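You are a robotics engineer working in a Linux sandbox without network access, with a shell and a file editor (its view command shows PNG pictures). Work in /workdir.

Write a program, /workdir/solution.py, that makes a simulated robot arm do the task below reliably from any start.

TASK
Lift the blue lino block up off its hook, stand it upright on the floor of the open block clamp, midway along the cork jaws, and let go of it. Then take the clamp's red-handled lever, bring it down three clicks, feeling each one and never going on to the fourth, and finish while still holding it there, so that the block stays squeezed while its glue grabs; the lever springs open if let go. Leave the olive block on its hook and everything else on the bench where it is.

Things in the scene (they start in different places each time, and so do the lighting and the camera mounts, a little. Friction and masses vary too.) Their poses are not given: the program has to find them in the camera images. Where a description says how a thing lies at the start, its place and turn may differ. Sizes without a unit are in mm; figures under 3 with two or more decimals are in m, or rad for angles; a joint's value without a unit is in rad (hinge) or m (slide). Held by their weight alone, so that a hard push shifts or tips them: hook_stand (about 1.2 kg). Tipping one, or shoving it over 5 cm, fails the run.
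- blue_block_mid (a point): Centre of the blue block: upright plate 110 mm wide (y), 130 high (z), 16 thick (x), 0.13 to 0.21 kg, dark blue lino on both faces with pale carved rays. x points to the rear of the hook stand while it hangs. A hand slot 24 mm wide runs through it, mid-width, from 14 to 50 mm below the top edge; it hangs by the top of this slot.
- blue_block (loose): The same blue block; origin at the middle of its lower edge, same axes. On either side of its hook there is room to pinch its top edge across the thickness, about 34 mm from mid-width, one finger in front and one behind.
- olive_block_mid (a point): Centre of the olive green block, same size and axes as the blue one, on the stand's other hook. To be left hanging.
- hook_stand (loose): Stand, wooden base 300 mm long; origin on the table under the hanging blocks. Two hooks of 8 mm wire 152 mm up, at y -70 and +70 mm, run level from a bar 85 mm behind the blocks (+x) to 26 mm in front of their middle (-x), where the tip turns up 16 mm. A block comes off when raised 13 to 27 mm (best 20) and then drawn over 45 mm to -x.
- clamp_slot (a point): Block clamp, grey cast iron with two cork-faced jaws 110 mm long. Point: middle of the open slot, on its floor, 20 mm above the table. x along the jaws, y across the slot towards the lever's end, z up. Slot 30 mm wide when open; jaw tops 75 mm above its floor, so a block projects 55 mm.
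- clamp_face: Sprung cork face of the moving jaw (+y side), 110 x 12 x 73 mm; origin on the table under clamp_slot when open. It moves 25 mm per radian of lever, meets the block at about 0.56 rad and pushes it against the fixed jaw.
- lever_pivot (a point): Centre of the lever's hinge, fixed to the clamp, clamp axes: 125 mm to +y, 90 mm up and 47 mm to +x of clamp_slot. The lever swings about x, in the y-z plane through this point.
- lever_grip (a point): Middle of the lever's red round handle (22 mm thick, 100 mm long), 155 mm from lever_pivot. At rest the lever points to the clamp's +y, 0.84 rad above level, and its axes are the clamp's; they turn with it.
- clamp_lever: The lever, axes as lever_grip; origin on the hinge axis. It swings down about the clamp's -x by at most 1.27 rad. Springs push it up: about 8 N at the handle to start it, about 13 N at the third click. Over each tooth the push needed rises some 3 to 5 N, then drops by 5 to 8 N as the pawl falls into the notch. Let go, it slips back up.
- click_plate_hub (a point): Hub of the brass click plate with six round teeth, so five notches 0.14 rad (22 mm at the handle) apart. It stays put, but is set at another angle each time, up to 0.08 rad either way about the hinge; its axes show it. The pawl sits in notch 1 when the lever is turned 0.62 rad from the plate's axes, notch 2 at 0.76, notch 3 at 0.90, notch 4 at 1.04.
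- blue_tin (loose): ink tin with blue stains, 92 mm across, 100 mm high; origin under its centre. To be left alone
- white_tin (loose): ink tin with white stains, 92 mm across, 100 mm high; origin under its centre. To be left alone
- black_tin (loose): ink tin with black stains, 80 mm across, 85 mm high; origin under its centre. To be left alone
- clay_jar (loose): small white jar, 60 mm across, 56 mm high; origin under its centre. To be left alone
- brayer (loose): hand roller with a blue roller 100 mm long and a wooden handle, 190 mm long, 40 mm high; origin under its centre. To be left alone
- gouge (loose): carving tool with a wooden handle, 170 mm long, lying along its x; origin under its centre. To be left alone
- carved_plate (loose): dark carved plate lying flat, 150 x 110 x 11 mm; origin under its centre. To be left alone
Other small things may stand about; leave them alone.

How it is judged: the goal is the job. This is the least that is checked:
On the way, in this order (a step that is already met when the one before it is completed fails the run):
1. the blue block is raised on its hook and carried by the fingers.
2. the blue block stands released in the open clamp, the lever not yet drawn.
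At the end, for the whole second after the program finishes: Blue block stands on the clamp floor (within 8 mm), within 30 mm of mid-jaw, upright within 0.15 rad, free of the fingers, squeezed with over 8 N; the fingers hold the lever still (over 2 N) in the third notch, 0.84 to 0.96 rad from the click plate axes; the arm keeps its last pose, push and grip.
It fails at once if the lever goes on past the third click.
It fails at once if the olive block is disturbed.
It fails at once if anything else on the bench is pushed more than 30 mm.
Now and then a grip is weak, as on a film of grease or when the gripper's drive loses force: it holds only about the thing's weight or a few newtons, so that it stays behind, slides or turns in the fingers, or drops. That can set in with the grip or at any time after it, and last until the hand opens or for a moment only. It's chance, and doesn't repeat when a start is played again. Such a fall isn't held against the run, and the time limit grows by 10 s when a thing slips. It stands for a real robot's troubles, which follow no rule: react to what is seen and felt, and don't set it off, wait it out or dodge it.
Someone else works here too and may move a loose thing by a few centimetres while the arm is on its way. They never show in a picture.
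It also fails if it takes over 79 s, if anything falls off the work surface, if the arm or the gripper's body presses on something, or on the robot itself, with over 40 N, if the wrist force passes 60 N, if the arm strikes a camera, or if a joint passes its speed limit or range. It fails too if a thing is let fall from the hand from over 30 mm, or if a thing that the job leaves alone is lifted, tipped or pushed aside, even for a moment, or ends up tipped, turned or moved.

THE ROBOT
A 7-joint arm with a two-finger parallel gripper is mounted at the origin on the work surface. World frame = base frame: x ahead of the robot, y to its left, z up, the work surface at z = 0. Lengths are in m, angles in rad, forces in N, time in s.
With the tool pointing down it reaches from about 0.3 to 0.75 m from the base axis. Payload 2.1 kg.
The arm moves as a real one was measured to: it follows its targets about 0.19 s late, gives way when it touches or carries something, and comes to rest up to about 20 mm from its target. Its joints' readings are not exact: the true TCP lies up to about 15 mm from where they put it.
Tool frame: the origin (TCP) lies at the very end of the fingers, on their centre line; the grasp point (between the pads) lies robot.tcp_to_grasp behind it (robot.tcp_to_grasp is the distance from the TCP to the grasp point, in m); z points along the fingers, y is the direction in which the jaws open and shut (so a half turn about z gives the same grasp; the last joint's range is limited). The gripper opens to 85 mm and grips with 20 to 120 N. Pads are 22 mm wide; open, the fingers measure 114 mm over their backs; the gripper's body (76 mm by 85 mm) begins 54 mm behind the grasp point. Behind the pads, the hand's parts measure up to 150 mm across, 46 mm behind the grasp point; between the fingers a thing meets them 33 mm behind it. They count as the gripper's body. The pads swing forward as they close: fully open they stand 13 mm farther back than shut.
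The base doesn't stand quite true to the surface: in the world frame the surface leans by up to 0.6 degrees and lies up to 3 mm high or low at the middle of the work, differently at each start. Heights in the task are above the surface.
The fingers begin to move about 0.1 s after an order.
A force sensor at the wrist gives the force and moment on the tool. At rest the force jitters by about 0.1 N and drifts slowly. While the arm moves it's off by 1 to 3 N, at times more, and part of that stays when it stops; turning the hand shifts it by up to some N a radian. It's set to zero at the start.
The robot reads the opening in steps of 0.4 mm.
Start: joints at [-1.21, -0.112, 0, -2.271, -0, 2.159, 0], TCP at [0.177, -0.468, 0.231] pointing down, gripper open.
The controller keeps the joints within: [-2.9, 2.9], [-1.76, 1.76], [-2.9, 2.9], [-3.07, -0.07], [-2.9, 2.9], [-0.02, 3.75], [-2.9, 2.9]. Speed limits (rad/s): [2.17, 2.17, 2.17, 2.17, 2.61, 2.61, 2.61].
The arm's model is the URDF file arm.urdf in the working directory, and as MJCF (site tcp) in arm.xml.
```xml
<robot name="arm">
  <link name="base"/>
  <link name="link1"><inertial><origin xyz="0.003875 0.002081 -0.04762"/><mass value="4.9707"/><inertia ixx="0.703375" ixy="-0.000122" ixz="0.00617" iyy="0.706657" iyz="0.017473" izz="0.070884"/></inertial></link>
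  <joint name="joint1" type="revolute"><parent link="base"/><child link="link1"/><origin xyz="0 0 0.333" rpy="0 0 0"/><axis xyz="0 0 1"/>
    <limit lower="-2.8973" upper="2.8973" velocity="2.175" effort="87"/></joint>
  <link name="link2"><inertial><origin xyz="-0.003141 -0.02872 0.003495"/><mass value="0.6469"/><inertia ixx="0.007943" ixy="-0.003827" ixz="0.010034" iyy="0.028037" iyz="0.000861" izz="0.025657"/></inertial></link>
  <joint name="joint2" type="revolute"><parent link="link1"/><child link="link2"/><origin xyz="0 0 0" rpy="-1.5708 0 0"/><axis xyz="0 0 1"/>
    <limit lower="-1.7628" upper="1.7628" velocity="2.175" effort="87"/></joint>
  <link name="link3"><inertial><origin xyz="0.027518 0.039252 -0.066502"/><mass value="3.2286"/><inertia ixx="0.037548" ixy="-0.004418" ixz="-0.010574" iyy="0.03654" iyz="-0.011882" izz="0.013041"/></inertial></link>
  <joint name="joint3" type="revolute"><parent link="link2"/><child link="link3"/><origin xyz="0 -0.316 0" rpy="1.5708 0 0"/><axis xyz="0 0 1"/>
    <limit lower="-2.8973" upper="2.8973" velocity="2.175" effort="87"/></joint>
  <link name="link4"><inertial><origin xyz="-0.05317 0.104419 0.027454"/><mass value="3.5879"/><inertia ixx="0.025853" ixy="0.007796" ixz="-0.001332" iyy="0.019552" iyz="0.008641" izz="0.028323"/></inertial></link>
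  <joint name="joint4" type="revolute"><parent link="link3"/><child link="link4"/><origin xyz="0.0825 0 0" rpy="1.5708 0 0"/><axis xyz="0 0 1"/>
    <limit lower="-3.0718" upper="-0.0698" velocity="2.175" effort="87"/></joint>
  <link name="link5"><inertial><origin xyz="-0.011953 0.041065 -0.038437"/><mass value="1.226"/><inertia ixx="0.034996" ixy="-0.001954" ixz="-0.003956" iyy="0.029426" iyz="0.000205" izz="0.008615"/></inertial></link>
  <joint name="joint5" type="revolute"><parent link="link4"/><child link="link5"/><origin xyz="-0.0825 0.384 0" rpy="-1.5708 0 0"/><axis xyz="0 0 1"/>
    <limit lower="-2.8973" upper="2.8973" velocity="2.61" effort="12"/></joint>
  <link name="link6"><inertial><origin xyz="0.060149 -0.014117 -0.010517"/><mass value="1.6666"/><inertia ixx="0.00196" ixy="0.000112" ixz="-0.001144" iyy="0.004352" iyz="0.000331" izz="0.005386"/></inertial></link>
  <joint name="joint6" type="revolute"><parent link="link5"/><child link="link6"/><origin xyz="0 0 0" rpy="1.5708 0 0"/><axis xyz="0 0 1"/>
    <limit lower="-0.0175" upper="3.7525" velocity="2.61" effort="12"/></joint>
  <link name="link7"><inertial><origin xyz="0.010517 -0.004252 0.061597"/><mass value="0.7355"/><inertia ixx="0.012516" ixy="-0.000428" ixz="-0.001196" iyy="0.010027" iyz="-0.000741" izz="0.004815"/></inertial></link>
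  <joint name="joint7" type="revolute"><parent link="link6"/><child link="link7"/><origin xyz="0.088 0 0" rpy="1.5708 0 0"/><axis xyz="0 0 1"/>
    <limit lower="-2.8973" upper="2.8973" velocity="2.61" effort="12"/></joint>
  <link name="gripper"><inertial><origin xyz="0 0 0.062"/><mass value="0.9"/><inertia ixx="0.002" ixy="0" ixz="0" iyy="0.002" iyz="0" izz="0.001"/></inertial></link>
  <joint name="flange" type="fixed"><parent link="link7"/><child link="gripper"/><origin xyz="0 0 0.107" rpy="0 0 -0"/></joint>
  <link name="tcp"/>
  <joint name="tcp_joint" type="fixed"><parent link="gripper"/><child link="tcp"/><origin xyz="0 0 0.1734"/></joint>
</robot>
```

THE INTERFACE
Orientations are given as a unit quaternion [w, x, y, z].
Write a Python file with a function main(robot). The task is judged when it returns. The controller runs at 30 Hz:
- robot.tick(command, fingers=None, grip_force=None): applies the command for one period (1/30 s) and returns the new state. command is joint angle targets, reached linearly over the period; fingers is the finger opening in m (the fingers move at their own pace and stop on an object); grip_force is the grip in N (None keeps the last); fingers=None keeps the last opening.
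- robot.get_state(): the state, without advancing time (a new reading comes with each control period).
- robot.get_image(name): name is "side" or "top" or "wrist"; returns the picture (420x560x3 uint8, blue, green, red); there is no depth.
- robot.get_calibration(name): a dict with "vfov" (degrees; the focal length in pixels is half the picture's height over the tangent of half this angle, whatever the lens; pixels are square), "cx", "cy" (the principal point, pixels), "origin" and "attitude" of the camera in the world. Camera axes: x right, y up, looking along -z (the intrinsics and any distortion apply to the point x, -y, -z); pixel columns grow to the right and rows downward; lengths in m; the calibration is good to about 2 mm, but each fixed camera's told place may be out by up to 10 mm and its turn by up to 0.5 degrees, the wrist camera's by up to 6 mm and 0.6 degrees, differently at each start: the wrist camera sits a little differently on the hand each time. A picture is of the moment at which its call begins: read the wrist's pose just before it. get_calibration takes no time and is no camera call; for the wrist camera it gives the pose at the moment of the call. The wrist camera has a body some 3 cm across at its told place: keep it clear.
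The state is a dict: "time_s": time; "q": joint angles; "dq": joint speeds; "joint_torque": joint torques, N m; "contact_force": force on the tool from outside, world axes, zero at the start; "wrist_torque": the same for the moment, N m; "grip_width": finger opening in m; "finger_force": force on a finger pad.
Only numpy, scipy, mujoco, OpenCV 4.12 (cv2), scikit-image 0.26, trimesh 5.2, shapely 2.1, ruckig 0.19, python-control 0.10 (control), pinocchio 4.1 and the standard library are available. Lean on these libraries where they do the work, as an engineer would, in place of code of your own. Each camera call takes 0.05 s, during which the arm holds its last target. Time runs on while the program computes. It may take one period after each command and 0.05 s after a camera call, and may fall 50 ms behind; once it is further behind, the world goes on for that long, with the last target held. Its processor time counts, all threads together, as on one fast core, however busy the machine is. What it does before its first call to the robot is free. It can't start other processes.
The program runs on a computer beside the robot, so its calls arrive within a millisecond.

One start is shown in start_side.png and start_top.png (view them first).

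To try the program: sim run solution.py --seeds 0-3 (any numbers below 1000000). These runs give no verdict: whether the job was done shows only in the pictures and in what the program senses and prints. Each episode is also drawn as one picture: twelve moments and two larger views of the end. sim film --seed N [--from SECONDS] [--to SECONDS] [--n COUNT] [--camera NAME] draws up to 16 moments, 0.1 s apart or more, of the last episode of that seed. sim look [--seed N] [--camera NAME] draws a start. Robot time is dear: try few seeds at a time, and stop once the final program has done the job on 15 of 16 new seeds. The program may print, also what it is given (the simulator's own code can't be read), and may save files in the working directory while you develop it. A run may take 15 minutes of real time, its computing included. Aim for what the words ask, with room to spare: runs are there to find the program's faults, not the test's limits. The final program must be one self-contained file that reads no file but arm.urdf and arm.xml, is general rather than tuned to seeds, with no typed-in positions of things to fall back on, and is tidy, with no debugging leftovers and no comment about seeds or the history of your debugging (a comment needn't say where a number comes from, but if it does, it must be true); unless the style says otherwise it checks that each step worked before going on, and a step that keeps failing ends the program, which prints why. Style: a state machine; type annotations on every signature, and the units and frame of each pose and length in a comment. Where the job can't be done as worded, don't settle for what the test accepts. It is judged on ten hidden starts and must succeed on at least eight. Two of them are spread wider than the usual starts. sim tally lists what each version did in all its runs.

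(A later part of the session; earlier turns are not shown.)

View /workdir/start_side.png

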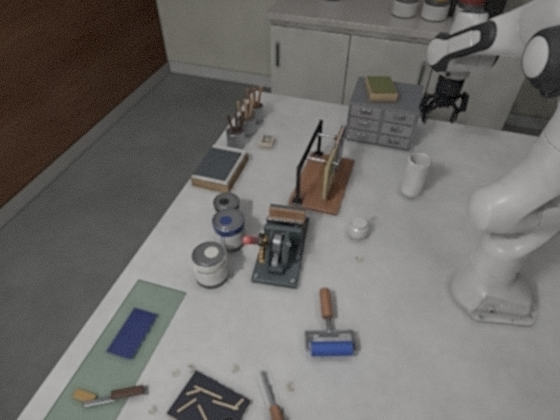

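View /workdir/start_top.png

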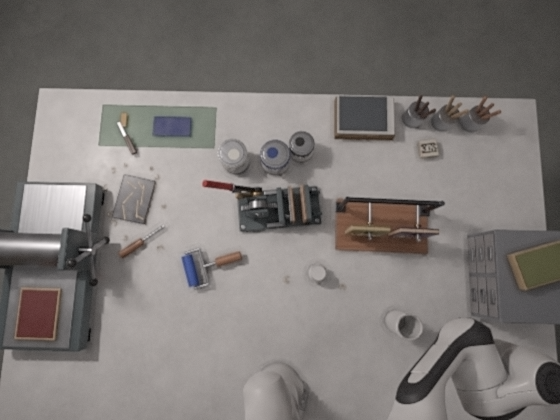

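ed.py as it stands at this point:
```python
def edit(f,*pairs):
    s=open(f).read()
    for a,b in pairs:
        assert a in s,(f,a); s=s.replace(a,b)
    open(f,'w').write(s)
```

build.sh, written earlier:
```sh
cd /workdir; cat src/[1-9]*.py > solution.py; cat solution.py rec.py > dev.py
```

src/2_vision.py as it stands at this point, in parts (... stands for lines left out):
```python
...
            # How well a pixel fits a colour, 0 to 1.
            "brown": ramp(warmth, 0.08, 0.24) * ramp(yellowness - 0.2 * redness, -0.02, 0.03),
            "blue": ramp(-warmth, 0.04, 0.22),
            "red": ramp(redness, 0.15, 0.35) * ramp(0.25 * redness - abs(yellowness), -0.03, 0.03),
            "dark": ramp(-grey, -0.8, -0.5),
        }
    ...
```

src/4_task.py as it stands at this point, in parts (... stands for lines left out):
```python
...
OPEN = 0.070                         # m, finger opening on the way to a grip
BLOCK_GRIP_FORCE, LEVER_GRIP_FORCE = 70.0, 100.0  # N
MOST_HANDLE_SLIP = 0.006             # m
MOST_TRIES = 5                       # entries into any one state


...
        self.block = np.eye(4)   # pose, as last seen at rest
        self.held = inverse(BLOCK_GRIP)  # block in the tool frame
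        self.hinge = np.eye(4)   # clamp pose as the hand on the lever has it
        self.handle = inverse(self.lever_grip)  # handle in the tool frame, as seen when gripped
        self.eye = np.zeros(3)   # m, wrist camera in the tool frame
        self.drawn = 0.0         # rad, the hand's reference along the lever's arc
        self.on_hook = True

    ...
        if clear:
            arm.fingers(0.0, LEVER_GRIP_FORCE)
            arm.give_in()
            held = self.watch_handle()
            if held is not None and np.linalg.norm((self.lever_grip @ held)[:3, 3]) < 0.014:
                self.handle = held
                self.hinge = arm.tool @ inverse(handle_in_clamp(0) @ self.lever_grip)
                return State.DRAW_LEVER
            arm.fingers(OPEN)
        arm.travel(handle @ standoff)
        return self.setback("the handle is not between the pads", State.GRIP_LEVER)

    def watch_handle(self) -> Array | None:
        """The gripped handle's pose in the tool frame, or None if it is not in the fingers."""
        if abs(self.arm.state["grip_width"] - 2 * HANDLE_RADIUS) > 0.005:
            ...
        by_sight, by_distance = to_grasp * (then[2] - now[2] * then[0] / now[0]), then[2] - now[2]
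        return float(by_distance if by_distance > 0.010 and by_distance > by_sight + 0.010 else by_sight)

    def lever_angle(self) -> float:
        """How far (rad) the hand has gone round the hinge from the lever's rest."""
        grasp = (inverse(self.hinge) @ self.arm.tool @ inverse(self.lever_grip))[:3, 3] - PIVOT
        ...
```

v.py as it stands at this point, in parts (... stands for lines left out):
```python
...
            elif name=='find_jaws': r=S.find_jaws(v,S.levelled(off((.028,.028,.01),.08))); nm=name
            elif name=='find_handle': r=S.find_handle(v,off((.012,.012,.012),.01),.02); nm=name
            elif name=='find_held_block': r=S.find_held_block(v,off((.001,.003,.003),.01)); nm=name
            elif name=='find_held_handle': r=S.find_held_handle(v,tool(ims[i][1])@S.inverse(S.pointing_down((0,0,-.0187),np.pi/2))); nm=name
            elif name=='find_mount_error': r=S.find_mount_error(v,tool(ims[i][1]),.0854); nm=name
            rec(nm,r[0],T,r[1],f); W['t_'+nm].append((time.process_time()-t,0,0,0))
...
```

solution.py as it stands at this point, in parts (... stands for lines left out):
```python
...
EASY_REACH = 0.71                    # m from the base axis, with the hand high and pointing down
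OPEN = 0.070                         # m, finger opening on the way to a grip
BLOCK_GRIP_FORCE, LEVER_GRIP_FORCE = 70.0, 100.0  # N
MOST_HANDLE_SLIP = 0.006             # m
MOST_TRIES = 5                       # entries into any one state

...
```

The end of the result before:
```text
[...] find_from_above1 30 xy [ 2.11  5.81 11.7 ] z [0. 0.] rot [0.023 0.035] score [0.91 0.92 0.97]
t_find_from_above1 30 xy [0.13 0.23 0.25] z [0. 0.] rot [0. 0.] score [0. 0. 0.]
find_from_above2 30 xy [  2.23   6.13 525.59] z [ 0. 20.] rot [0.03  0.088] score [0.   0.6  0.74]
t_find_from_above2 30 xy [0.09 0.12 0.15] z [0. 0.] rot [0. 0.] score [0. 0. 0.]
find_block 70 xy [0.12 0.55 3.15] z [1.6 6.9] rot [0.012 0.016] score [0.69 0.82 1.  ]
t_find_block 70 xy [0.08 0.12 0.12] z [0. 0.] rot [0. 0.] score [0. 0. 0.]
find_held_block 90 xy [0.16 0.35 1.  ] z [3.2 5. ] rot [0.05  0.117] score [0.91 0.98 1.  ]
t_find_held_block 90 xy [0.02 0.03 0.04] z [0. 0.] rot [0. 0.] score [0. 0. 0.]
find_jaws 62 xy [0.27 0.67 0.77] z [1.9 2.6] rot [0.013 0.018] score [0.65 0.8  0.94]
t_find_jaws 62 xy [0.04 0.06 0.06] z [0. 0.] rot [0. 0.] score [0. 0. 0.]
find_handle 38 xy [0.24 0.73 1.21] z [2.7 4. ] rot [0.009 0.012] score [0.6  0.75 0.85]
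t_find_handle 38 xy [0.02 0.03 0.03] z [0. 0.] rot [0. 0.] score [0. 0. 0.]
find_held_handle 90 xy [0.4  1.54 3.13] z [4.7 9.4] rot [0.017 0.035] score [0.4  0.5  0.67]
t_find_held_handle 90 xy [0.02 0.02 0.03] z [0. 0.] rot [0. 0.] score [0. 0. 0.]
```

```bash
cd /workdir; python - <<'E'
from ed import edit
edit('src/2_vision.py',("ramp(redness, 0.15, 0.35)","ramp(redness, 0.08, 0.26)"))
s=open('src/4_task.py').read()
a=s.index("    def watch_handle"); b=s.index("    def lever_angle")
s=s[:a]+'''    def watch_handle(self) -> tuple[float, float] | None:
        """How the gripped handle sits, or None if it is not in the fingers.

        Returns the slope (tool x over z) of the line of sight to its inner end, and how far (m) it
        seems to lie behind the grasp point. The slope is fine; shadow makes the distance too small.
        """
        if abs(self.arm.state["grip_width"] - 2 * HANDLE_RADIUS) > 0.005:
            return None
        view, tool = self.arm.look()
        due = tool @ inverse(self.lever_grip)
        handle, share = find_held_handle(view, due)
        sight = (transform(handle, np.array(HANDLE_START)) - view.camera[:3, 3]) @ tool[:3, :3]
        return (float(sight[0] / sight[2]), float(difference(due, handle)[0][2])) if share > 0.25 else None

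    def handle_slip(self) -> float:
        """How far (m) the handle has slid up the fingers since it was gripped; infinite if it is gone."""
        seen = self.watch_handle()
        if seen is None:
            return np.inf
        slope, behind = seen
        if behind > HANDLE_TOO_DEEP:
            return behind
        lever_ratio = LEVER_LENGTH / (LEVER_LENGTH + HANDLE_START[1])
        return lever_ratio * HANDLE_RANGE * (1 - self.handle_slope / slope)

'''+s[b:]
open('src/4_task.py','w').write(s)
edit('src/4_task.py',('''            held = self.watch_handle()
            if held is not None and np.linalg.norm((self.lever_grip @ held)[:3, 3]) < 0.014:
                self.handle = held
''','''            seen = self.watch_handle()
            if seen is not None and seen[1] < HANDLE_TOO_DEEP:
                self.handle_slope = seen[0]
'''),('''        self.handle = inverse(self.lever_grip)  # handle in the tool frame, as seen when gripped
        self.eye = np.zeros(3)   # m, wrist camera in the tool frame
''','''        self.handle_slope = 0.0  # of the line of sight to the handle when gripped, tool x over z
'''),("MOST_TRIES = 5 ","HANDLE_TOO_DEEP = 0.013              # m behind the grasp point\nHANDLE_RANGE = 0.114                 # m along tool z, wrist camera to the top of the gripped handle\nMOST_TRIES = 5 "))
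E
python v.py | grep -v ^t_; cat > v2.py <<'E'
exec(open('v.py').read().split('def rec')[0])
np.set_printoptions(precision=1,suppress=True,linewidth=200)
G=S.pointing_down((0,0,-.0187),np.pi/2)
for f in sorted(glob.glob('d/r_*')):
    log,ims,notes=pickle.load(open(f,'rb')); N=[n for n in notes if n[1]=='find_held_handle'][:7]
    if not N: continue
    o=[]
    for n in N:
        i=n[2]; v=S.View(ims[i][3],ims[i][2],np.eye(4)); v.camera=n[5]; T=tool(ims[i][1]); due=T@S.inverse(G); h,sh=S.find_held_handle(v,due)
        s=(S.transform(h,np.array(S.HANDLE_START))-v.camera[:3,3])@T[:3,:3]; o.append((s[0]/s[2],S.difference(due,h)[0][2],sh))
    o=np.array(o); print(f[4:13],o[0,0].round(2),1.476*114*(1-o[0,0]/o[1:,0]),o[:,1]*1e3,o[:,2].min().round(2))
E
python v2.py
```

```text
find_mount_error 30 xy [3.08 3.1  3.11] z [1.8 1.8] rot [0.001 0.002] score [0.91 0.92 1.  ]
find_from_above1 30 xy [ 2.11  5.81 11.7 ] z [0. 0.] rot [0.023 0.035] score [0.91 0.92 0.97]
find_from_above2 30 xy [2.28 7.12 7.81] z [0. 0.] rot [0.03  0.045] score [0.66 0.66 0.74]
find_block 70 xy [0.12 0.55 3.15] z [1.6 6.9] rot [0.012 0.016] score [0.69 0.82 1.  ]
find_held_block 90 xy [0.16 0.35 1.  ] z [3.2 5. ] rot [0.05  0.117] score [0.91 0.98 1.  ]
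find_jaws 62 xy [0.27 0.67 0.77] z [1.9 2.6] rot [0.013 0.018] score [0.65 0.8  0.94]
find_handle 38 xy [0.25 0.68 1.19] z [2.6 4. ] rot [0.009 0.011] score [0.73 0.74 0.85]
find_held_handle 90 xy [0.38 1.54 3.13] z [4.7 9.4] rot [0.021 0.035] score [0.37 0.48 0.66]
139564387 0.28 [-0.2  0.8  1.3  0.2  0.2 -1.9] [-0.9 -1.5 -4.1 -4.2 -5.  -5.  -0.5] 0.74
34316728. 0.31 [11.8 11.7 -1.8 -1.7 -1.6 -2. ] [-7.6 12.5 13.  -8.  -8.3 -9.  -5.6] 0.58
402591470 0.3 [0.1 1.4 1.3 0.7 2. ] [-3.9 -5.6 -8.  -9.7 -9.7 -9.7] 0.7
403574458 0.33 [-0.   0.9 -0.4 -1.   0.7] [-0.4 -3.6 -4.1 -5.1 -5.1 -4.8] 0.73
436662071 0.27 [ 2.7  2.6  2.6 -1.   0.5  0.4] [ -6.   -8.4 -16.  -15.3  -5.   -7.5 -13.6] 0.63
561078961 0.33 [1.3 1.1 1.  1.5 3.1] [ -5.8  -7.2  -5.1  -5.9 -19.5 -16.3] 0.63
561112436 0.27 [1.8 1.  2.6 3.  3.9] [ -6.9  -8.9 -17.2 -15.5 -13.2 -11.8] 0.63
561408185 0.32 [1.4 1.3 0.3 0.4 2. ] [ -1.6  -4.8 -11.5  -8.   -7.3  -6.5] 0.63
564064855 0.33 [ 1.6  0.8  1.1 -0.1  1. ] [ -0.2 -11.9 -18.   -8.1  -8.5 -14.6] 0.56
600093002 0.34 [ 1.1  0.6  0.6 -0.1  1.1] [-1.9 -2.8 -5.8 -5.6 -5.  -4.9] 0.82
603523653 0.3 [ 2.2  0.7 -0.3  0.4  3.8] [-2.7 -4.5 -4.8 -5.9 -7.2 -7.7] 0.56
603875826 0.33 [-0.5  1.5 -0.8  1.2  1.1] [ -7.2  -4.3  -6.8 -20.9 -13.8  -8.6] 0.52
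604186331 0.35 [ 1.4  1.2 -0.  -0.5  0.9] [-0.3 -3.6 -6.  -7.6 -6.4 -6.3] 0.66
783491390 0.33 [ 0.1 -0.8 -1.2 -1.2 -0.2] [-0.7 -2.6 -3.5 -4.7 -5.2 -5.1] 0.63
827447135 0.29 [ 0.4  0.5 -0.7 -1.   0.8] [-2.4 -5.2 -6.4 -7.9 -8.1 -7.5] 0.73
```

```bash
cd /workdir; sed -i 's/MOST_HANDLE_SLIP = 0.006/MOST_HANDLE_SLIP = 0.007/' src/4_task.py; sh build.sh; sed -n '90,420p' solution.py; awk 'length>112{print FILENAME": "FNR": "length}' solution.py
```

```bash
cd /workdir; cat src/4_task.py
```

```text
HANDLE_RADIUS, HANDLE_LENGTH = 0.0104, 0.100  # of its red part, as it shows in a picture
PAD_SIDE, PAD_TIP = 0.0086, -0.0155     # |x| and z, tool frame, of an open pad's rounded tip as pictured


def handle_in_clamp(angle: float) -> Array:
    """Pose of the handle in the clamp frame, the lever drawn `angle` (rad) from rest."""
    return pose(PIVOT, (LEVER_REST - angle, 0, 0)) @ pose((0, LEVER_LENGTH, 0))


# ---------------------------------------------------------------- pictures and model fitting

class View:
    """A picture as maps of colour and shade, with the camera that took it."""

    def __init__(self, picture: Array, calibration: dict[str, Any], mount_error: Array) -> None:
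        """`mount_error` is the true camera's pose in the frame of the told one."""
        attitude = Rotation.from_quat(calibration["attitude"], scalar_first=True)
        told = pose(calibration["origin"], attitude.as_rotvec()) @ pose(rotvec=(np.pi, 0, 0))
        self.camera = told @ mount_error  # x right, y down, z ahead
        self.focal = picture.shape[0] / 2 / np.tan(np.radians(calibration["vfov"]) / 2)  # px
        self.centre = np.array([calibration["cx"], calibration["cy"]])  # px
        smooth = cv2.GaussianBlur(picture.astype(np.float32), (0, 0), 0.8)
        coarse = smooth[::4, ::4].reshape(-1, 3)
        bright = coarse[coarse.sum(axis=1) >= np.percentile(coarse.sum(axis=1), 60)]
        blue, green, red = cv2.split(smooth / np.median(bright, axis=0))  # the bench becomes 1, 1, 1
        grey = (blue + green + red) / 3
        warmth, redness, yellowness = ((a - b) / (grey + 0.1) for a, b in ((red, blue), (red, green), (green, blue)))
        self.maps = {
            # Linear in the picture, so that an edge lies where they are steepest.
            "warmth": red - blue, "chill": blue - red, "redness": red - green, "shade": -grey,
            # How well a pixel fits a colour, 0 to 1.
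            "brown": ramp(warmth, 0.08, 0.24) * ramp(yellowness - 0.2 * redness, -0.02, 0.03),
            "blue": ramp(-warmth, 0.04, 0.22),
            "red": ramp(redness, 0.08, 0.26) * ramp(0.25 * redness - abs(yellowness), -0.03, 0.03),
            "dark": ramp(-grey, -0.8, -0.5),
        }

    def project(self, points: Array) -> Array:
        """Pixels (column, row) of world points (m)."""
        local = (points - self.camera[:3, 3]) @ self.camera[:3, :3]
        return local[..., :2] / np.maximum(local[..., 2:], 1e-3) * self.focal + self.centre

    def onto_level(self, pixels: Array, height: float) -> Array:
        """World points (m) at a world height (m) that are seen at the pixels."""
        rays = np.c_[(pixels - self.centre) / self.focal, np.ones(len(pixels))] @ self.camera[:3, :3].T
        return self.camera[:3, 3] + rays * (height - self.camera[2, 3]) / rays[:, 2:]

    def sample(self, name: str, pixels: Array, outside: float = 0.0) -> Array:
        """A map's values at an (n, m, 2) array of pixels."""
        return cv2.remap(self.maps[name], pixels.astype(np.float32), None, cv2.INTER_LINEAR,
                         borderValue=outside)


def ramp(values: Array, low: float, high: float) -> Array:
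    """0 up to `low`, rising to 1 at `high`."""
    return np.clip((values - low) / (high - low), 0, 1)


@dataclass(frozen=True)
class Patch:
    """Points (m, the thing's frame) that have a colour, or lack it if the weight is negative."""
    colour: str
    weight: float
    points: Array


@dataclass(frozen=True)
class Edge:
    """A straight edge (m, the thing's frame) over which a map falls in the direction `across`."""
    feature: str
    start: Vector
    end: Vector
    across: Vector
    samples: int
    weight: float = 1.0


def grid(*axes: Vector) -> Array:
    """Every combination of the axes' values, one per row."""
    return np.array(list(itertools.product(*axes)), float)


def span(reach: float, step: float) -> Array:
    """Values `step` apart from -reach to +reach."""
    count = round(reach / step)
    return np.arange(-count, count + 1) * step


def search(view: View, patches: Sequence[Patch], guesses: Sequence[Array],
           shifts: Array) -> tuple[Array, float]:
    """Best pose and its score (1 at best) among the guesses, each tried at all `shifts` (m, its frame)."""
    best, best_score = guesses[0], -np.inf
    full_score = sum(max(patch.weight, 0) for patch in patches)
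    for guess in guesses:
        scores = np.zeros(len(shifts))
        for patch in patches:
            pixels = view.project(transform(guess, shifts[:, None] + patch.points))
            scores += patch.weight / full_score * view.sample(patch.colour, pixels).mean(axis=1)
        if scores.max() > best_score:
            best, best_score = guess @ pose(shifts[scores.argmax()]), float(scores.max())
    return best, best_score


def turned(frame: Array, axis: int, angles: Vector) -> list[Array]:
    """The pose turned by each angle (rad) about one of its own axes."""
    return [frame @ pose(rotvec=np.eye(3)[axis] * angle) for angle in angles]


def trace_edge(view: View, edge: Edge, frame: Array, reach: float) -> tuple[Array, Array, Array]:
    """Look for an edge within `reach` (px) of where the thing's pose puts it.

    Returns, for the samples found: model points (m, thing's frame), pixels and image normals.
    """
    points = np.linspace(edge.start, edge.end, edge.samples)
    pixels = view.project(transform(frame, points))
    along = (pixels[-1] - pixels[0]) / (np.linalg.norm(pixels[-1] - pixels[0]) + 1e-9)
    normal = np.array([-along[1], along[0]])
    beyond = view.project(transform(frame, points[0] + 1e-3 * np.array(edge.across)))
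    normal *= np.sign(normal @ (beyond - pixels[0]))
    step = 0.5  # px
    offsets = span(reach + 1, step)
    lines = pixels[:, None] + offsets[:, None] * normal
    profiles = sum(view.sample(edge.feature, lines + side * along, np.nan) for side in (-1, 0, 1)) / 3
    fall = np.nan_to_num(-gaussian_filter1d(profiles, 1.2, axis=1, order=1, mode="nearest") / step)
    peak = np.clip(fall.argmax(axis=1), 1, len(offsets) - 2)
    before, top, after = (fall[np.arange(len(peak)), peak + side] for side in (-1, 0, 1))
    found = (top > 0.012) & (top >= before) & (top >= after)
    offset = offsets[peak] + step / 2 * (after - before) / np.maximum(2 * top - before - after, 1e-9)
    return points[found], (pixels + offset[:, None] * normal)[found], np.tile(normal, (found.sum(), 1))


def fit(view: View, edges: Sequence[Edge], guess: Array, slack: Vector,
        reaches: Vector = (6, 3, 2)) -> tuple[Array, float]:
    """Pose that lays the edges on the picture, and the mean share of an edge that then fits.

    `slack` is how far the guess may be out: three shifts (m) and three turns (rad), its own frame.
    """
    slack = np.array(slack)
    change = np.zeros(6)  # in units of the slack
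    scatter = 0.5  # px

    def placed(values: Array) -> Array:
        return guess @ pose(*np.split(values * slack, 2))

    def misfit(values: Array) -> Array:
        return ((view.project(transform(placed(values), points)) - pixels) * normals).sum(axis=1)

    def residuals(values: Array) -> Array:
        errors = misfit(values) / scatter
        return np.r_[weights * np.sign(errors) * np.sqrt(np.log1p(errors ** 2)), values]

    for reach in reaches:
        traces = [trace_edge(view, edge, placed(change), reach) for edge in edges]
        points, pixels, normals = (np.concatenate(part) for part in zip(*traces))
        counts = [len(trace[0]) for trace in traces]
        weights = np.repeat([edge.weight for edge in edges], counts)
        change = least_squares(residuals, change, method="lm", xtol=1e-3, ftol=1e-3).x
    shares = np.repeat([1 / edge.samples for edge in edges], counts) / len(edges)
    return placed(change), float(shares[abs(misfit(change)) < 1.3].sum())


# ---------------------------------------------------------------- finding the things

SIDES = (-1, 1)
BLOCK_CORE = BLOCK_THICKNESS / 2 - LINO_THICKNESS  # m, half the wooden core's thickness
LINO_MID = BLOCK_CORE + LINO_THICKNESS / 2         # m, |x| in the block frame
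CORK_MID = (CORK_INNER + CORK_OUTER) / 2           # m, |y| in the clamp frame

STAND_FROM_ABOVE = (
    Patch("brown", 2.0, grid((-0.045, -0.03, 0.045, 0.06), span(0.14, 0.035), (0.015,))),
    Patch("brown", -1.0, np.r_[grid((-0.067,), span(0.14, 0.035), (0.015,)),
                               grid((-0.04, -0.025, 0.04, 0.06), (-0.162, 0.162), (0.015,))]),
    Patch("dark", 1.0, grid((0.085,), span(0.12, 0.02), (0.155,))),
    Patch("brown", -1.0, grid((0.085,), span(0.12, 0.02), (0.155,))),
)
CLAMP_FROM_ABOVE = (
    Patch("red", 1.0, transform(handle_in_clamp(0), grid((0,), span(0.04, 0.01), (0,)))),
    Patch("brown", 1.0, grid(span(0.05, 0.02), (-CORK_MID, CORK_MID), (JAW_TOP,))),
    Patch("brown", -0.5, grid(span(0.05, 0.02), (-0.027, 0.027), (JAW_TOP,))),
    Patch("dark", 1.0, grid((-0.06, -0.03, 0.02), (-0.06, -0.04, 0.11, 0.13, 0.16), (0,))),
    Patch("dark", -0.5, grid((-0.076,), (-0.06, -0.04, 0.11, 0.13, 0.16), (0,))),
)


def block_top(far: float) -> tuple[Patch, ...]:
    """The stripes along the block's top, from its +y end to y = `far` (m, block frame)."""
    along = np.linspace(far + 0.003, BLOCK_WIDTH / 2 - 0.003, 9)
    lino = (-LINO_MID - 0.001, -LINO_MID + 0.001, LINO_MID - 0.001, LINO_MID + 0.001)
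    return (Patch("warmth", 1.0, grid((-0.003, 0.003), along, (0,))),
            Patch("warmth", -1.0, grid(lino, along, (0,))),
            Patch("blue", 1.0, grid(lino, along, (0,))),
            Patch("blue", -0.3, grid((-LINO_MID, LINO_MID), (-BLOCK_WIDTH / 2 - 0.005, BLOCK_WIDTH / 2 + 0.005), (0,))))


def block_edges(far: float, ends: Sequence[int]) -> tuple[Edge, ...]:
    """The core's borders from the +y end to y = `far` (m, block frame), and the lino's `ends` (signs of y)."""
    half = BLOCK_WIDTH / 2
    return (*(Edge("warmth", (s * BLOCK_CORE, far + 0.004, 0), (s * BLOCK_CORE, half - 0.004, 0), (s, 0, 0), 24)
              for s in SIDES),
            *(Edge("chill", (s * LINO_MID - 5e-4, e * half, 0), (s * LINO_MID + 5e-4, e * half, 0), (0, e, 0), 2, 3.0)
              for s in SIDES for e in ends))


BLOCK_TOP, BLOCK_EDGES = block_top(-BLOCK_WIDTH / 2), block_edges(-BLOCK_WIDTH / 2, SIDES)
BLOCK_SCORE = 0.11  # least score of BLOCK_TOP on the blue block; the olive one stays well below
HELD_TOP, HELD_EDGES = block_top(-0.025), block_edges(-0.025, (1,))  # what shows between the fingers
CORK_TOPS = (
    Patch("brown", 2.0, grid(span(0.05, 0.0125), (-CORK_MID, CORK_MID), (JAW_TOP,))),
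    Patch("brown", -1.5, grid(span(0.05, 0.025), (-CORK_OUTER - 0.003, CORK_OUTER + 0.003), (JAW_TOP,))),
    Patch("brown", -0.5, grid((-0.061, 0.061), (-CORK_MID, CORK_MID), (JAW_TOP,))),
)
CORK_EDGES = (
    *(Edge("warmth", (-0.05, s * CORK_OUTER, JAW_TOP), (0.05, s * CORK_OUTER, JAW_TOP), (0, s, 0), 24) for s in SIDES),
    *(Edge("warmth", (e * JAW_LENGTH / 2, s * CORK_MID - 1e-3, JAW_TOP), (e * JAW_LENGTH / 2, s * CORK_MID + 1e-3, JAW_TOP),
           (e, 0, 0), 2, 3.0) for s in SIDES for e in SIDES),
)
HANDLE_BODY = (
    Patch("red", 2.0, grid((-0.008, 0, 0.008), span(0.045, 0.015), (0.005,))),
    Patch("red", -1.0, grid((-0.014, 0.014), span(0.045, 0.015), (0,))),
    Patch("red", -0.5, grid((-0.004, 0.004), (-0.062, 0.062), (0.005,))),
)
HANDLE_START = (0, -HANDLE_LENGTH / 2, HANDLE_RADIUS)  # m, handle frame: top of its inner end
HANDLE_EDGES = (
    *(Edge("redness", (s * HANDLE_RADIUS, -0.043, 0), (s * HANDLE_RADIUS, 0.033, 0), (s, 0, 0), 24) for s in SIDES),
    Edge("redness", (-0.003, -HANDLE_LENGTH / 2, HANDLE_RADIUS), (0.003, -HANDLE_LENGTH / 2, HANDLE_RADIUS), (0, -1, 0), 5, 3.0),
)
HANDLE_TIP = Edge("redness", (-0.003, 0.042, 0.008), (0.003, 0.042, 0.008), (0, 1, 0), 5, 3.0)


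def blobs(view: View, colour: str, least_area: int) -> list[Array]:
    """Outlines (px) of the regions of a colour that cover at least `least_area` pixels."""
    mask = cv2.morphologyEx((view.maps[colour] > 0.5).astype(np.uint8), cv2.MORPH_CLOSE, np.ones((3, 3)))
    outlines, _ = cv2.findContours(mask, cv2.RETR_EXTERNAL, cv2.CHAIN_APPROX_NONE)
    return [outline[:, 0] for outline in outlines if cv2.contourArea(outline) >= least_area]


def find_from_above(view: View, patches: Sequence[Patch], colour: str, least_area: int,
                    landmark: Vector, height: float) -> tuple[Array, float]:
    """Pose and score of a level thing whose origin is at a world `height` (m).

    `landmark` (m, the thing's frame) is the middle of its oblong region of `colour`.
    """
    guesses = []
    for outline in blobs(view, colour, least_area):
        outline_on_level = view.onto_level(outline, height + landmark[2])[:, :2].astype(np.float32)
        middle, _, degrees = cv2.minAreaRect(outline_on_level)
        headings = np.radians(degrees) + grid(np.arange(4) * np.pi / 2, span(0.36, 0.06)).sum(axis=1)
        guesses += [pose((*middle, height + landmark[2]), (0, 0, heading)) @ pose(-np.array(landmark))
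                    for heading in headings]
    if not guesses:
        return np.eye(4), 0.0
    rough, _ = search(view, patches, guesses, grid(span(0.042, 0.006), span(0.042, 0.006), (0,)))
    return search(view, patches, turned(rough, 2, span(0.09, 0.015)), grid(span(0.016, 0.002), span(0.016, 0.002), (0,)))


def find_mount_error(view: View, tool: Array, opening: float) -> tuple[Array, float]:
    """The wrist camera's true pose in its told frame, from where the fully open pads appear."""
    half, inner, tip = PAD_SIDE, opening / 2, PAD_TIP  # m, tool frame
    patches = (Patch("dark", 1.0, grid((-0.006, 0.001, 0.008), (-inner, inner), tip - np.array([0.002, 0.012]))),
               Patch("dark", -1.0, np.r_[grid((-0.007, 0.001, 0.009), (-inner + 0.002, inner - 0.002), (tip + 0.001,)),
                                         grid((-half,), (-inner - 0.002, inner + 0.002), (tip + 0.004,))]))
    edges = [edge for s in SIDES for edge in (
        Edge("shade", (-half + 0.003, s * inner, tip), (half - 0.001, s * inner, tip), (0, -s, 0), 10),
        Edge("shade", (-half, s * (inner + 0.001), tip), (-half, s * (inner + 0.005), tip), (0, 0, 1), 8))]
    rough, _ = search(view, patches, [tool], grid(span(0.009, 0.001), span(0.009, 0.001), span(0.006, 0.003)))
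    seen, share = fit(view, edges, rough, (0.004, 0.004, 0.004, 0.003, 0.003, 0.006), (9, 4, 2))
    return inverse(view.camera) @ tool @ inverse(seen) @ view.camera, share


def find_stand(view: View, guess: Array) -> tuple[Array, float]:
    """Pose and score of the stand, which may have been moved some centimetres from the guess."""
    rough, _ = search(view, STAND_FROM_ABOVE, turned(guess, 2, span(0.36, 0.06)),
                      grid(span(0.07, 0.007), span(0.07, 0.01), (0,)))
    return search(view, STAND_FROM_ABOVE, turned(rough, 2, span(0.06, 0.02)),
                  grid(span(0.01, 0.002), span(0.012, 0.002), (0,)))


def spot_block(view: View, guesses: Sequence[Array], reach: float) -> tuple[Array, float]:
    """Rough pose and score of the upright blue block within `reach` (m) of one of the guesses."""
    headings = [frame for guess in guesses for frame in turned(guess, 2, span(0.05 + 5 * reach, 0.04))]
    rough, _ = search(view, BLOCK_TOP, headings, grid(span(reach, 0.002), span(reach, 0.01), (0,)))
    return search(view, BLOCK_TOP, turned(rough, 2, span(0.04, 0.02)),
                  grid(span(0.003, 0.001), span(0.012, 0.002), span(0.012, 0.004)))


def find_block(view: View, guess: Array, reach: float) -> tuple[Array, float]:
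    """Pose and fit of the upright blue block within `reach` (m) of the guess."""
    rough, score = spot_block(view, [guess], reach)
    block, share = fit(view, BLOCK_EDGES, rough, (0.01, 0.01, 0.01, 0.01, 0.002, 0.1), (8, 4, 2))
    return block, share if score > BLOCK_SCORE else 0.0


def find_held_block(view: View, guess: Array) -> tuple[Array, float]:
    """Pose and fit of the block between the fingers; it may have slid and turned from the guess."""
    slack = (0.003, 0.01, 0.01, 0.1, 0.002, 0.02)
    best = fit(view, HELD_EDGES, guess, slack, (10, 4, 2))
    for tilts in ((-0.1, 0, 0.1), (-0.2, -0.3, -0.4), (-0.5, -0.6, -0.7, -0.8), (0.2, 0.35, 0.5)):
        if best[1] > 0.85:
            break
        rough, _ = search(view, HELD_TOP, turned(guess, 0, tilts),
                          grid(span(0.002, 0.001), span(0.033, 0.003), np.arange(-0.06, 0.02, 0.005)))
        best = max(best, fit(view, HELD_EDGES, rough, slack, (12, 6, 3, 2)), key=lambda result: result[1])
    return fit(view, HELD_EDGES, best[0], slack, (3, 2))


def find_jaws(view: View, guess: Array) -> tuple[Array, float]:
    """Pose and fit of the open clamp, from the tops of its cork faces."""
    rough, _ = search(view, CORK_TOPS, turned(guess, 2, span(0.09, 0.03)),
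                      grid(span(0.032, 0.004), span(0.032, 0.002), (-0.01, 0, 0.01)))
    return fit(view, CORK_EDGES, rough, (0.01, 0.01, 0.01, 0.001, 0.001, 0.1))


def find_handle(view: View, guess: Array, reach: float) -> tuple[Array, float]:
    """Pose and fit of the handle within `reach` (m) of the guess."""
    rough, _ = search(view, HANDLE_BODY, [guess], grid(span(reach, 0.002), span(reach, 0.003), span(reach, 0.01)))
    return fit(view, (*HANDLE_EDGES, HANDLE_TIP), rough, (0.01, 0.01, 0.01, 0.002, 0.001, 0.03), (10, 5, 3))


def find_held_handle(view: View, guess: Array) -> tuple[Array, float]:
    """Pose and fit of the handle between the fingers; it may have slid from the guess."""
    rough, _ = search(view, HANDLE_BODY, [guess], grid(span(0.003, 0.001), span(0.012, 0.003), np.arange(-0.015, 0.031, 0.003)))
    return fit(view, HANDLE_EDGES, rough, (0.003, 0.01, 0.01, 0.005, 0.001, 0.02), (10, 5, 3))


# ---------------------------------------------------------------- the arm

# The arm acts like springs and dampers at the joints and at the flange, with dry friction.
JOINT_SPRING = np.diag([40.0, 30, 50, 25, 35, 25, 10])        # N m/rad
JOINT_DAMPER = np.diag([4.0, 6, 5, 5, 3, 2, 1])               # N m s/rad
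FLANGE_SPRING = np.diag([400.0, 400, 400, 15, 15, 15])        # N/m, N m/rad
FLANGE_DAMPER = np.diag([37.0, 37, 37, 2, 2, 2])              # N s/m, N m s/rad
solution.py: 116: 117
solution.py: 281: 120
solution.py: 289: 118
solution.py: 302: 119
solution.py: 303: 124
solution.py: 313: 116
solution.py: 314: 129
solution.py: 342: 121
solution.py: 348: 113
solution.py: 349: 119
solution.py: 404: 114
solution.py: 410: 128
solution.py: 459: 113
solution.py: 710: 117
solution.py: 755: 123
solution.py: 819: 113
solution.py: 885: 114
solution.py: 959: 113
solution.py: 977: 127
```

```text
# ---------------------------------------------------------------- feeling the clicks

NOTCH_PITCH = 0.14          # rad
FIRST_CREST = (0.37, 0.61)  # rad from rest: where the push can peak on the first tooth
CREST_TO_NOTCH = 0.11       # rad from that peak to the bottom of the notch that follows
CLICKS_WANTED = 3


class ClickCounter:
    """Counts the teeth by the push: it rises on each one and drops as the pawl falls."""

    RISE, DROP = 1.7, 1.7  # N

    def __init__(self) -> None:
        self.recent: deque[float] = deque(maxlen=4)  # N
        self.crests: list[float] = []   # rad, lever angle at the peak before each click
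        self.low = np.inf               # N, least push since the last click
        self.peak = (-np.inf, 0.0)      # N and rad, greatest push since that least one

    def feel(self, angle: float, push: float) -> bool:
        """Take a lever angle (rad) and push (N); True if the pawl has just fallen."""
        self.recent.append(push)
        push = float(np.mean(self.recent))
        if self.peak[0] - self.low > self.RISE and self.peak[0] - push > self.DROP:
            self.crests.append(self.peak[1])
            self.low, self.peak = push, (push, angle)
            return True
        if push < self.low:
            self.low, self.peak = push, (push, angle)
        self.peak = max(self.peak, (push, angle))
        return False

    def next_crest(self) -> tuple[float, float]:
        """Least and greatest lever angle (rad) at which the next peak can come."""
        if not self.crests:
            return FIRST_CREST
        return self.crests[-1] + NOTCH_PITCH - 0.035, self.crests[-1] + NOTCH_PITCH + 0.035


# ---------------------------------------------------------------- the job

BLOCK_GRIP = pointing_down((0, -0.033, -0.038), -np.pi / 2)  # tool in the block frame, pinching it
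BLOCK_VIEW = pointing_down((0, -0.042, 0.050), -np.pi / 2)   # tool in the block frame, seeing its top
BLOCK_IN_CLAMP = pose((0, 0, BLOCK_HEIGHT), (0, 0, np.pi / 2))  # block in the clamp frame, stood right
HOOK_LIFT, HOOK_DRAW = 0.020, 0.062  # m, up and to the stand's front
TRAVEL_HEIGHT = 0.295                # m, of the TCP; a carried block then clears the stand
EASY_REACH = 0.71                    # m from the base axis, with the hand high and pointing down
OPEN = 0.070                         # m, finger opening on the way to a grip
BLOCK_GRIP_FORCE, LEVER_GRIP_FORCE = 70.0, 100.0  # N
MOST_HANDLE_SLIP = 0.007             # m
HANDLE_TOO_DEEP = 0.013              # m behind the grasp point
HANDLE_RANGE = 0.114                 # m along tool z, wrist camera to the top of the gripped handle
MOST_TRIES = 5                       # entries into any one state


class State(Enum):
    SURVEY = auto()
    SPOT_BLOCK = auto()
    GRIP_BLOCK = auto()
    UNHOOK = auto()
    CARRY = auto()
    LOWER = auto()
    RELEASE = auto()
    CHECK_BLOCK = auto()
    RECOVER_BLOCK = auto()
    GRIP_LEVER = auto()
    DRAW_LEVER = auto()
    RETURN_LEVER = auto()
    DONE = auto()


class Job:
    """The state machine: each state is a method that returns the next state."""

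    def __init__(self, robot: Any) -> None:
        self.arm = Arm(robot)
        self.lever_grip = pointing_down((0, 0, -robot.tcp_to_grasp), np.pi / 2)  # tool in the handle frame
        self.stand = np.eye(4)   # pose
        self.clamp = np.eye(4)   # pose
        self.block = np.eye(4)   # pose, as last seen at rest
        self.held = inverse(BLOCK_GRIP)  # block in the tool frame
        self.hinge = np.eye(4)   # clamp pose as the hand on the lever has it
        self.handle_slope = 0.0  # of the line of sight to the handle when gripped, tool x over z
        self.drawn = 0.0         # rad, the hand's reference along the lever's arc
        self.on_hook = True

    def run(self) -> None:
        """Go through the states until the job is done or a step keeps failing."""
        state, entries = State.SURVEY, Counter()
        while state is not State.DONE:
            entries[state] += 1
            if entries[state] > MOST_TRIES:
                raise StepFailed(f"{state.name} did not work in {MOST_TRIES} tries")
            self.say(state.name)
            state = getattr(self, state.name.lower())()
        self.say("done: holding the lever in its third notch")

    def say(self, text: str) -> None:
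        """Print a line with the time."""
        print(f"{self.arm.state['time_s']:5.1f} s  {text}")

    def setback(self, reason: str, state: State) -> State:
        """Say why a step did not work, and hand on the state that deals with it."""
        self.say(f"  {reason}")
        return state

    def rise(self, height: float) -> None:
        """Take the TCP straight up to at least a world height (m)."""
        if self.arm.target[2, 3] < height - 0.002:
            self.arm.travel(at_height(self.arm.target, height))

    def face_outwards_before(self, goal: Array) -> None:
        """If the hand must turn far to reach a pose, turn it part way, on the side the last joint allows."""
        now = self.arm.target
        if now[:3, 0] @ goal[:3, 0] < -0.5:
            self.arm.travel(pointing_down(now[:3, 3], np.arctan2(now[1, 3], now[0, 3])))

    def look_from(self, tool: Array, tolerance: float = 0.004) -> View:
        """A wrist picture from a tool pose, reached to within `tolerance` (m)."""
        self.arm.travel(tool, 0.3)
        self.arm.settle(tolerance, 0.5)
        return self.arm.look()[0]

    # ---- the block

    def survey(self) -> State:
        """Calibrate the wrist camera on the pads; find the stand and the clamp from above."""
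        arm = self.arm
        arm.mount_error = np.eye(4)
        view, tool = arm.look()
        mount_error, share = find_mount_error(view, tool, arm.state["grip_width"])
        if share > 0.6:
            arm.mount_error = mount_error
        else:
            self.say("  the pads are not seen clearly: using the wrist camera's told place")
        view, _ = arm.look("top")
        self.stand, stand = find_from_above(view, STAND_FROM_ABOVE, "brown", 600, (0.025, 0, 0.015), 0.0)
        self.clamp, clamp = find_from_above(view, CLAMP_FROM_ABOVE, "red", 50, handle_in_clamp(0)[:3, 3], SLOT_FLOOR)
        if stand < 0.6 or clamp < 0.45:
            return self.setback(f"poor match from above: stand {stand:.2f}, clamp {clamp:.2f}", State.SURVEY)
        return State.SPOT_BLOCK

    def spot_block(self) -> State:
        """See from over the stand which hook the blue block is on."""
        self.arm.opening = OPEN
        self.rise(TRAVEL_HEIGHT)
        overview = self.stand @ pointing_down((0, 0.02, 0.33), -np.pi / 2)
        overview[:2, 3] *= min(1.0, EASY_REACH / np.linalg.norm(overview[:2, 3]))
        self.face_outwards_before(overview)
        view = self.look_from(overview, 0.006)
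        stand, score = find_stand(view, self.stand)
        if score < 0.6:
            return self.setback("the stand is not seen", State.SPOT_BLOCK)
        self.stand = stand
        block, score = spot_block(view, [stand @ pose((0, y, HANGING_TOP)) for y in HOOKS_Y], 0.014)
        self.block = at_height(block, HANGING_TOP)
        if score < BLOCK_SCORE:
            return self.setback("the blue block is not seen on a hook", State.SPOT_BLOCK)
        other_way = self.block @ pose(rotvec=(0, 0, np.pi))  # the same block, to be pinched beyond its hook
        reach, other_reach = (np.linalg.norm((frame @ BLOCK_VIEW)[:2, 3]) for frame in (self.block, other_way))
        if reach > EASY_REACH + 0.04 and other_reach < reach:
            self.block = other_way
            self.face_outwards_before(other_way @ BLOCK_VIEW)
        return State.GRIP_BLOCK

    def sight_block(self) -> bool:
        """Measure the resting block from right over it; False if it is not there."""
        for _ in range(3):
            guess = levelled(self.block)
            block, share = find_block(self.look_from(guess @ BLOCK_VIEW), guess, 0.05)
            if share < 0.3:
                return False
            self.block = block
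            if share > 0.75 and np.linalg.norm(difference(guess, block)[0][:2]) < 0.012:
                return True
        return False

    def grip_block(self) -> State:
        """Pinch the block's top edge, where it hangs or stands."""
        arm = self.arm
        arm.opening = OPEN
        if not self.sight_block():
            return self.setback("the block is not where it was", State.SPOT_BLOCK if self.on_hook else State.RECOVER_BLOCK)
        grip = levelled(self.block) @ BLOCK_GRIP
        above = grip @ pose((0, 0, -0.075))
        arm.travel(above)
        clear = arm.move(grip, 0.08, 5.0)
        arm.settle()
        view, tool = arm.look()
        block, share = find_held_block(view, self.block)
        shift, turn = difference(tool @ inverse(BLOCK_GRIP), block)
        if not clear or share < 0.7 or abs(shift).max() > 0.006 or abs(turn[2]) > 0.06:
            arm.travel(above)
            return self.setback("the block is not squarely between the fingers", State.GRIP_BLOCK)
        arm.fingers(0.0, BLOCK_GRIP_FORCE)
        self.held = inverse(arm.tool) @ block
        if self.watch_block() is None:
            self.let_go()
            return self.setback("the fingers missed the block", State.GRIP_BLOCK)
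        return State.UNHOOK if self.on_hook else State.LOWER

    def watch_block(self) -> float | None:
        """Measure the block in the hand anew: how far (m) a corner has moved, or None if it is gone."""
        if abs(self.arm.state["grip_width"] - BLOCK_THICKNESS) > 0.005:
            return None
        view, tool = self.arm.look()
        block, share = find_held_block(view, tool @ self.held)
        if share < 0.4:
            return None
        before, self.held = self.held, inverse(tool) @ block
        corners = grid((0,), (-BLOCK_WIDTH / 2, BLOCK_WIDTH / 2), (0,))
        return float(np.linalg.norm(transform(self.held, corners) - transform(before, corners), axis=1).max())

    def let_go(self) -> None:
        """Open the fingers and lift them clear of the block."""
        self.arm.fingers(0.05)
        self.arm.travel(pose((0, 0, 0.07)) @ self.arm.target, 0.12)

    def unhook(self) -> State:
        """Raise the block on its hook and draw it off; put it back if it slips or catches."""
        arm = self.arm
        across = levelled(self.block)[:3, 0]
        front = -np.sign(across @ self.stand[:3, 0]) * across
        raised = pose((0, 0, HOOK_LIFT)) @ arm.target
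        drawn = pose(HOOK_DRAW * front) @ raised
        way_back = [arm.target]
        free = arm.move(raised, 0.03, 8.0)
        arm.settle(0.0015)
        slip = self.watch_block()
        if free and slip is not None and slip < 0.004:
            way_back.append(raised)
            if arm.move(drawn, 0.05, 3.5):
                way_back.append(drawn)
                if arm.move(pose((0, 0, 0.02)) @ drawn, 0.05, 4.5):  # a hook still in the slot would be felt
                    self.on_hook = False
                    return State.CARRY
        if not all(arm.move(tool, 0.04, 8.0) for tool in reversed(way_back[1:])):
            raise StepFailed("the block is caught on its hook and will go neither on nor back")
        arm.move(way_back[0], 0.04, 5.0)
        self.let_go()
        return self.setback("the block slipped or caught on its hook", State.GRIP_BLOCK)

    def carry(self) -> State:
        """Take the block over to the clamp and measure the jaws, looking past its side."""
        arm = self.arm
        self.rise(TRAVEL_HEIGHT)
        for x, y, clearance in ((0.045, 0.065, 0.105), (0.058, 0.055, 0.035)):  # m: TCP, and block over the jaws
            if self.watch_block() is None:
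                return self.setback("the block has left the fingers", State.RECOVER_BLOCK)
            height = JAW_TOP + clearance + transform(self.held, self.lowest_corner()[0])[2]  # m, clamp frame
            view = self.look_from(self.clamp @ pointing_down((x, y, height), 0))
            clamp, share = find_jaws(view, self.clamp)
            if share < 0.55:
                return self.setback("the jaws are not seen", State.CARRY)
            self.clamp = levelled(clamp)
        return State.LOWER

    def lowest_corner(self) -> tuple[Array, float]:
        """The held block's lower corner (m, block frame) and its tilt (rad about its x), the hand level."""
        tilt = float(difference(inverse(BLOCK_GRIP), self.held)[1][0])
        return np.array([0, -np.copysign(BLOCK_WIDTH / 2, tilt), -BLOCK_HEIGHT]), tilt

    def over_slot(self, height: float) -> Array:
        """Level tool pose with the held block's lower corner `height` (m) over its place on the floor."""
        corner, tilt = self.lowest_corner()
        block = BLOCK_IN_CLAMP @ pose(corner + (0, 0, height), (tilt, 0, 0)) @ pose(-corner)
        return self.clamp @ block @ inverse(self.held)

    def height_over_floor(self) -> float:
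        """Of the held block's lower corner (m)."""
        return float(transform(inverse(self.clamp) @ self.arm.tool @ self.held, self.lowest_corner()[0])[2])

    def lower(self) -> State:
        """Let the block down between the jaws until it is felt to touch the floor."""
        arm = self.arm
        for height, speed in ((JAW_TOP + 0.015, 0.15), (0.010, 0.07)):
            if self.watch_block() is None:
                return self.setback("the block has left the fingers", State.RECOVER_BLOCK)
            if height > JAW_TOP and self.height_over_floor() < JAW_TOP - 0.02:
                continue
            free = arm.move(self.over_slot(height), speed, 6.0)
            arm.settle(0.002, 0.6 if height > JAW_TOP and free else 0.1)
            if not free and self.watch_block() is not None and self.height_over_floor() > 0.02:
                return self.setback("the block met something above the floor", State.CARRY)
        slip = self.watch_block()
        if slip is None:
            return self.setback("the block has left the fingers", State.RECOVER_BLOCK)
        if slip > 0.008 and self.height_over_floor() > 0.004:
            return self.setback("the block has moved in the fingers", State.LOWER)
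        trim = arm.trim.copy()
        arm.move(pose((0, 0, -0.008 - self.height_over_floor())) @ arm.target, 0.014, 3.0)
        arm.trim = trim
        arm.give_in()
        return State.RELEASE

    def release(self) -> State:
        """Roll a block that has turned in the fingers upright on its corner, and let go."""
        arm = self.arm
        corner, tilt = self.lowest_corner()
        if abs(tilt) > 0.12:
            roll = pose(corner, (-np.clip(tilt, -0.4, 0.4), 0, 0)) @ pose(-corner)
            arm.move(arm.target @ self.held @ roll @ inverse(self.held), 0.04, 10.0)
        self.let_go()
        self.block = self.clamp @ BLOCK_IN_CLAMP
        return State.CHECK_BLOCK

    def check_block(self) -> State:
        """See that the block stands on the floor, midway along the jaws."""
        self.arm.opening = OPEN
        if not self.sight_block():
            return self.setback("the block is not seen standing in the clamp", State.RECOVER_BLOCK)
        shift, _ = difference(self.clamp @ BLOCK_IN_CLAMP, self.block)
        self.say(f"  block {1e3 * shift[1]:.0f} mm from mid-jaw, its top {1e3 * shift[2]:.0f} mm from due height")
        if abs(shift[0]) > 0.02 or abs(shift[1]) > 0.012 or abs(shift[2]) > 0.007:
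            return self.setback("the block does not stand right", State.GRIP_BLOCK)
        return State.GRIP_LEVER

    def recover_block(self) -> State:
        """Look for a lost block where it can be taken again: in the clamp, or on its hook."""
        self.arm.fingers(OPEN)
        self.block = self.clamp @ BLOCK_IN_CLAMP
        if np.linalg.norm((self.arm.tool - self.block)[:2, 3]) < 0.12:
            self.rise((self.block @ BLOCK_VIEW)[2, 3])
            if self.sight_block():
                self.on_hook = False
                return State.CHECK_BLOCK
        self.on_hook = True
        return State.SPOT_BLOCK

    # ---- the lever

    def grip_lever(self) -> State:
        """Take the handle between the pads, the hand square to the lever."""
        arm = self.arm
        arm.opening = OPEN
        handle = self.clamp @ handle_in_clamp(0)
        standoff = self.lever_grip @ pose((0, 0, -0.065))
        seen, share = find_handle(self.look_from(handle @ standoff), handle, 0.02)
        if share < 0.5:
            return self.setback("the handle is not seen", State.GRIP_LEVER)
        handle = handle @ pose(difference(handle, seen)[0])
        clear = arm.move(handle @ self.lever_grip, 0.08, 6.0)
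        arm.settle()
        if clear:
            arm.fingers(0.0, LEVER_GRIP_FORCE)
            arm.give_in()
            seen = self.watch_handle()
            if seen is not None and seen[1] < HANDLE_TOO_DEEP:
                self.handle_slope = seen[0]
                self.hinge = arm.tool @ inverse(handle_in_clamp(0) @ self.lever_grip)
                return State.DRAW_LEVER
            arm.fingers(OPEN)
        arm.travel(handle @ standoff)
        return self.setback("the handle is not between the pads", State.GRIP_LEVER)

    def watch_handle(self) -> tuple[float, float] | None:
        """How the gripped handle sits, or None if it is not in the fingers.

        Returns the slope (tool x over z) of the line of sight to its inner end, and how far (m) it
        seems to lie behind the grasp point. The slope is fine; shadow makes the distance too small.
        """
        if abs(self.arm.state["grip_width"] - 2 * HANDLE_RADIUS) > 0.005:
            return None
        view, tool = self.arm.look()
        due = tool @ inverse(self.lever_grip)
        handle, share = find_held_handle(view, due)
        sight = (transform(handle, np.array(HANDLE_START)) - view.camera[:3, 3]) @ tool[:3, :3]
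        return (float(sight[0] / sight[2]), float(difference(due, handle)[0][2])) if share > 0.25 else None

    def handle_slip(self) -> float:
        """How far (m) the handle has slid up the fingers since it was gripped; infinite if it is gone."""
        seen = self.watch_handle()
        if seen is None:
            return np.inf
        slope, behind = seen
        if behind > HANDLE_TOO_DEEP:
            return behind
        lever_ratio = LEVER_LENGTH / (LEVER_LENGTH + HANDLE_START[1])
        return lever_ratio * HANDLE_RANGE * (1 - self.handle_slope / slope)

    def lever_angle(self) -> float:
        """How far (rad) the hand has gone round the hinge from the lever's rest."""
        grasp = (inverse(self.hinge) @ self.arm.tool @ inverse(self.lever_grip))[:3, 3] - PIVOT
        return LEVER_REST - float(np.arctan2(grasp[2], grasp[1]))

    def swing(self, speed: float, bearing: float = 1.0) -> float:
        """Go round the hinge at `speed` (rad/s) for one period, taking the share `bearing` of the springs' push.

        Returns the push (N, up to an offset): the mean of what the wrist sensor reads and of
        what the arm's own give shows.
        """
        self.drawn += speed * PERIOD
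        handle = self.hinge @ handle_in_clamp(self.drawn)
        springs = bearing * (7.0 + 5.5 * self.drawn)  # N
        joints = self.arm.solve(handle @ self.lever_grip, self.arm.wanted[-1])
        self.arm.step(joints, -springs * handle[:3, 2], stiff=False)
        give = LEVER_LENGTH * (self.drawn - 2.5 * PERIOD * speed - self.lever_angle())  # m
        return float(self.arm.force(1) @ handle[:3, 2] + 800.0 * give) / 2

    def swing_to(self, angle: float, duration: float, bearing: tuple[float, float]) -> None:
        """Go round to an angle (rad) in a time (s), the share of the springs' push borne changing as given."""
        start = self.drawn
        for phase in np.linspace(0, 1, round(duration / PERIOD) + 1)[1:]:
            goal = start + (angle - start) * (1 - np.cos(np.pi * phase)) / 2
            self.swing((goal - self.drawn) / PERIOD, float(np.interp(phase, (0, 0.3, 0.7, 1), (bearing[0], 1, 1, bearing[1]))))

    def draw_lever(self) -> State:
        """Bring the lever down, count three clicks and stop in the notch."""
        self.drawn = 0.0
        for angle, duration, bearing in ((0.04, 0.6, (0, 1)), (0.29, 1.1, (1, 1))):  # the first tries the grip
            self.swing_to(angle, duration, bearing)
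            if abs(self.handle_slip()) > MOST_HANDLE_SLIP:
                return self.setback("the handle slipped in the fingers", State.RETURN_LEVER)
        clicks, speed = ClickCounter(), 0.0
        while len(clicks.crests) < CLICKS_WANTED:
            speed = min(speed + 0.4 * PERIOD, 0.12)  # rad/s
            push, angle = self.swing(speed), self.lever_angle()
            earliest, latest = clicks.next_crest()
            if angle > FIRST_CREST[0] - 0.04 and clicks.feel(angle, push):
                self.say(f"  click {len(clicks.crests)}, over the tooth at {clicks.crests[-1]:.3f} rad")
                if abs(self.handle_slip()) > MOST_HANDLE_SLIP:
                    return self.setback("the handle slipped in the fingers", State.RETURN_LEVER)
                if not earliest < clicks.crests[-1] < latest:
                    return self.setback("that click came out of step", State.RETURN_LEVER)
            elif angle > latest + 0.08 or self.drawn > angle + 0.13:
                return self.setback("the next click did not come", State.RETURN_LEVER)
        notch = clicks.crests[-1] + CREST_TO_NOTCH
        for _ in range(round(1.3 / PERIOD)):
            going = self.lever_angle() < notch - 0.02 and self.drawn < notch + 0.025
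            speed += np.clip(0.1 * going - speed, -0.5 * PERIOD, 0.5 * PERIOD)
            self.swing(speed)
        self.say(f"  resting {self.lever_angle() - notch:.3f} rad from the notch")
        if abs(self.handle_slip()) > MOST_HANDLE_SLIP or abs(self.lever_angle() - notch) > 0.035:
            return self.setback("the lever is not held in the notch", State.RETURN_LEVER)
        return State.DONE

    def return_lever(self) -> State:
        """Let the lever up to its rest and open the hand, for a fresh grip."""
        rest = min(float(np.clip(self.handle_slip(), 0, 0.024)) / LEVER_LENGTH, self.drawn)
        self.swing_to(rest, 0.8 + 2.0 * (self.drawn - rest), (1, 0))
        self.arm.give_in()
        self.arm.fingers(OPEN)
        self.arm.travel(self.arm.target @ pose((0, 0, -0.06)), 0.12)
        return State.GRIP_LEVER


def main(robot: Any) -> None:
    """Do the job, or print why it was given up."""
    try:
        Job(robot).run()
    except StepFailed as failure:
        print(f"gave up: {failure}")
```

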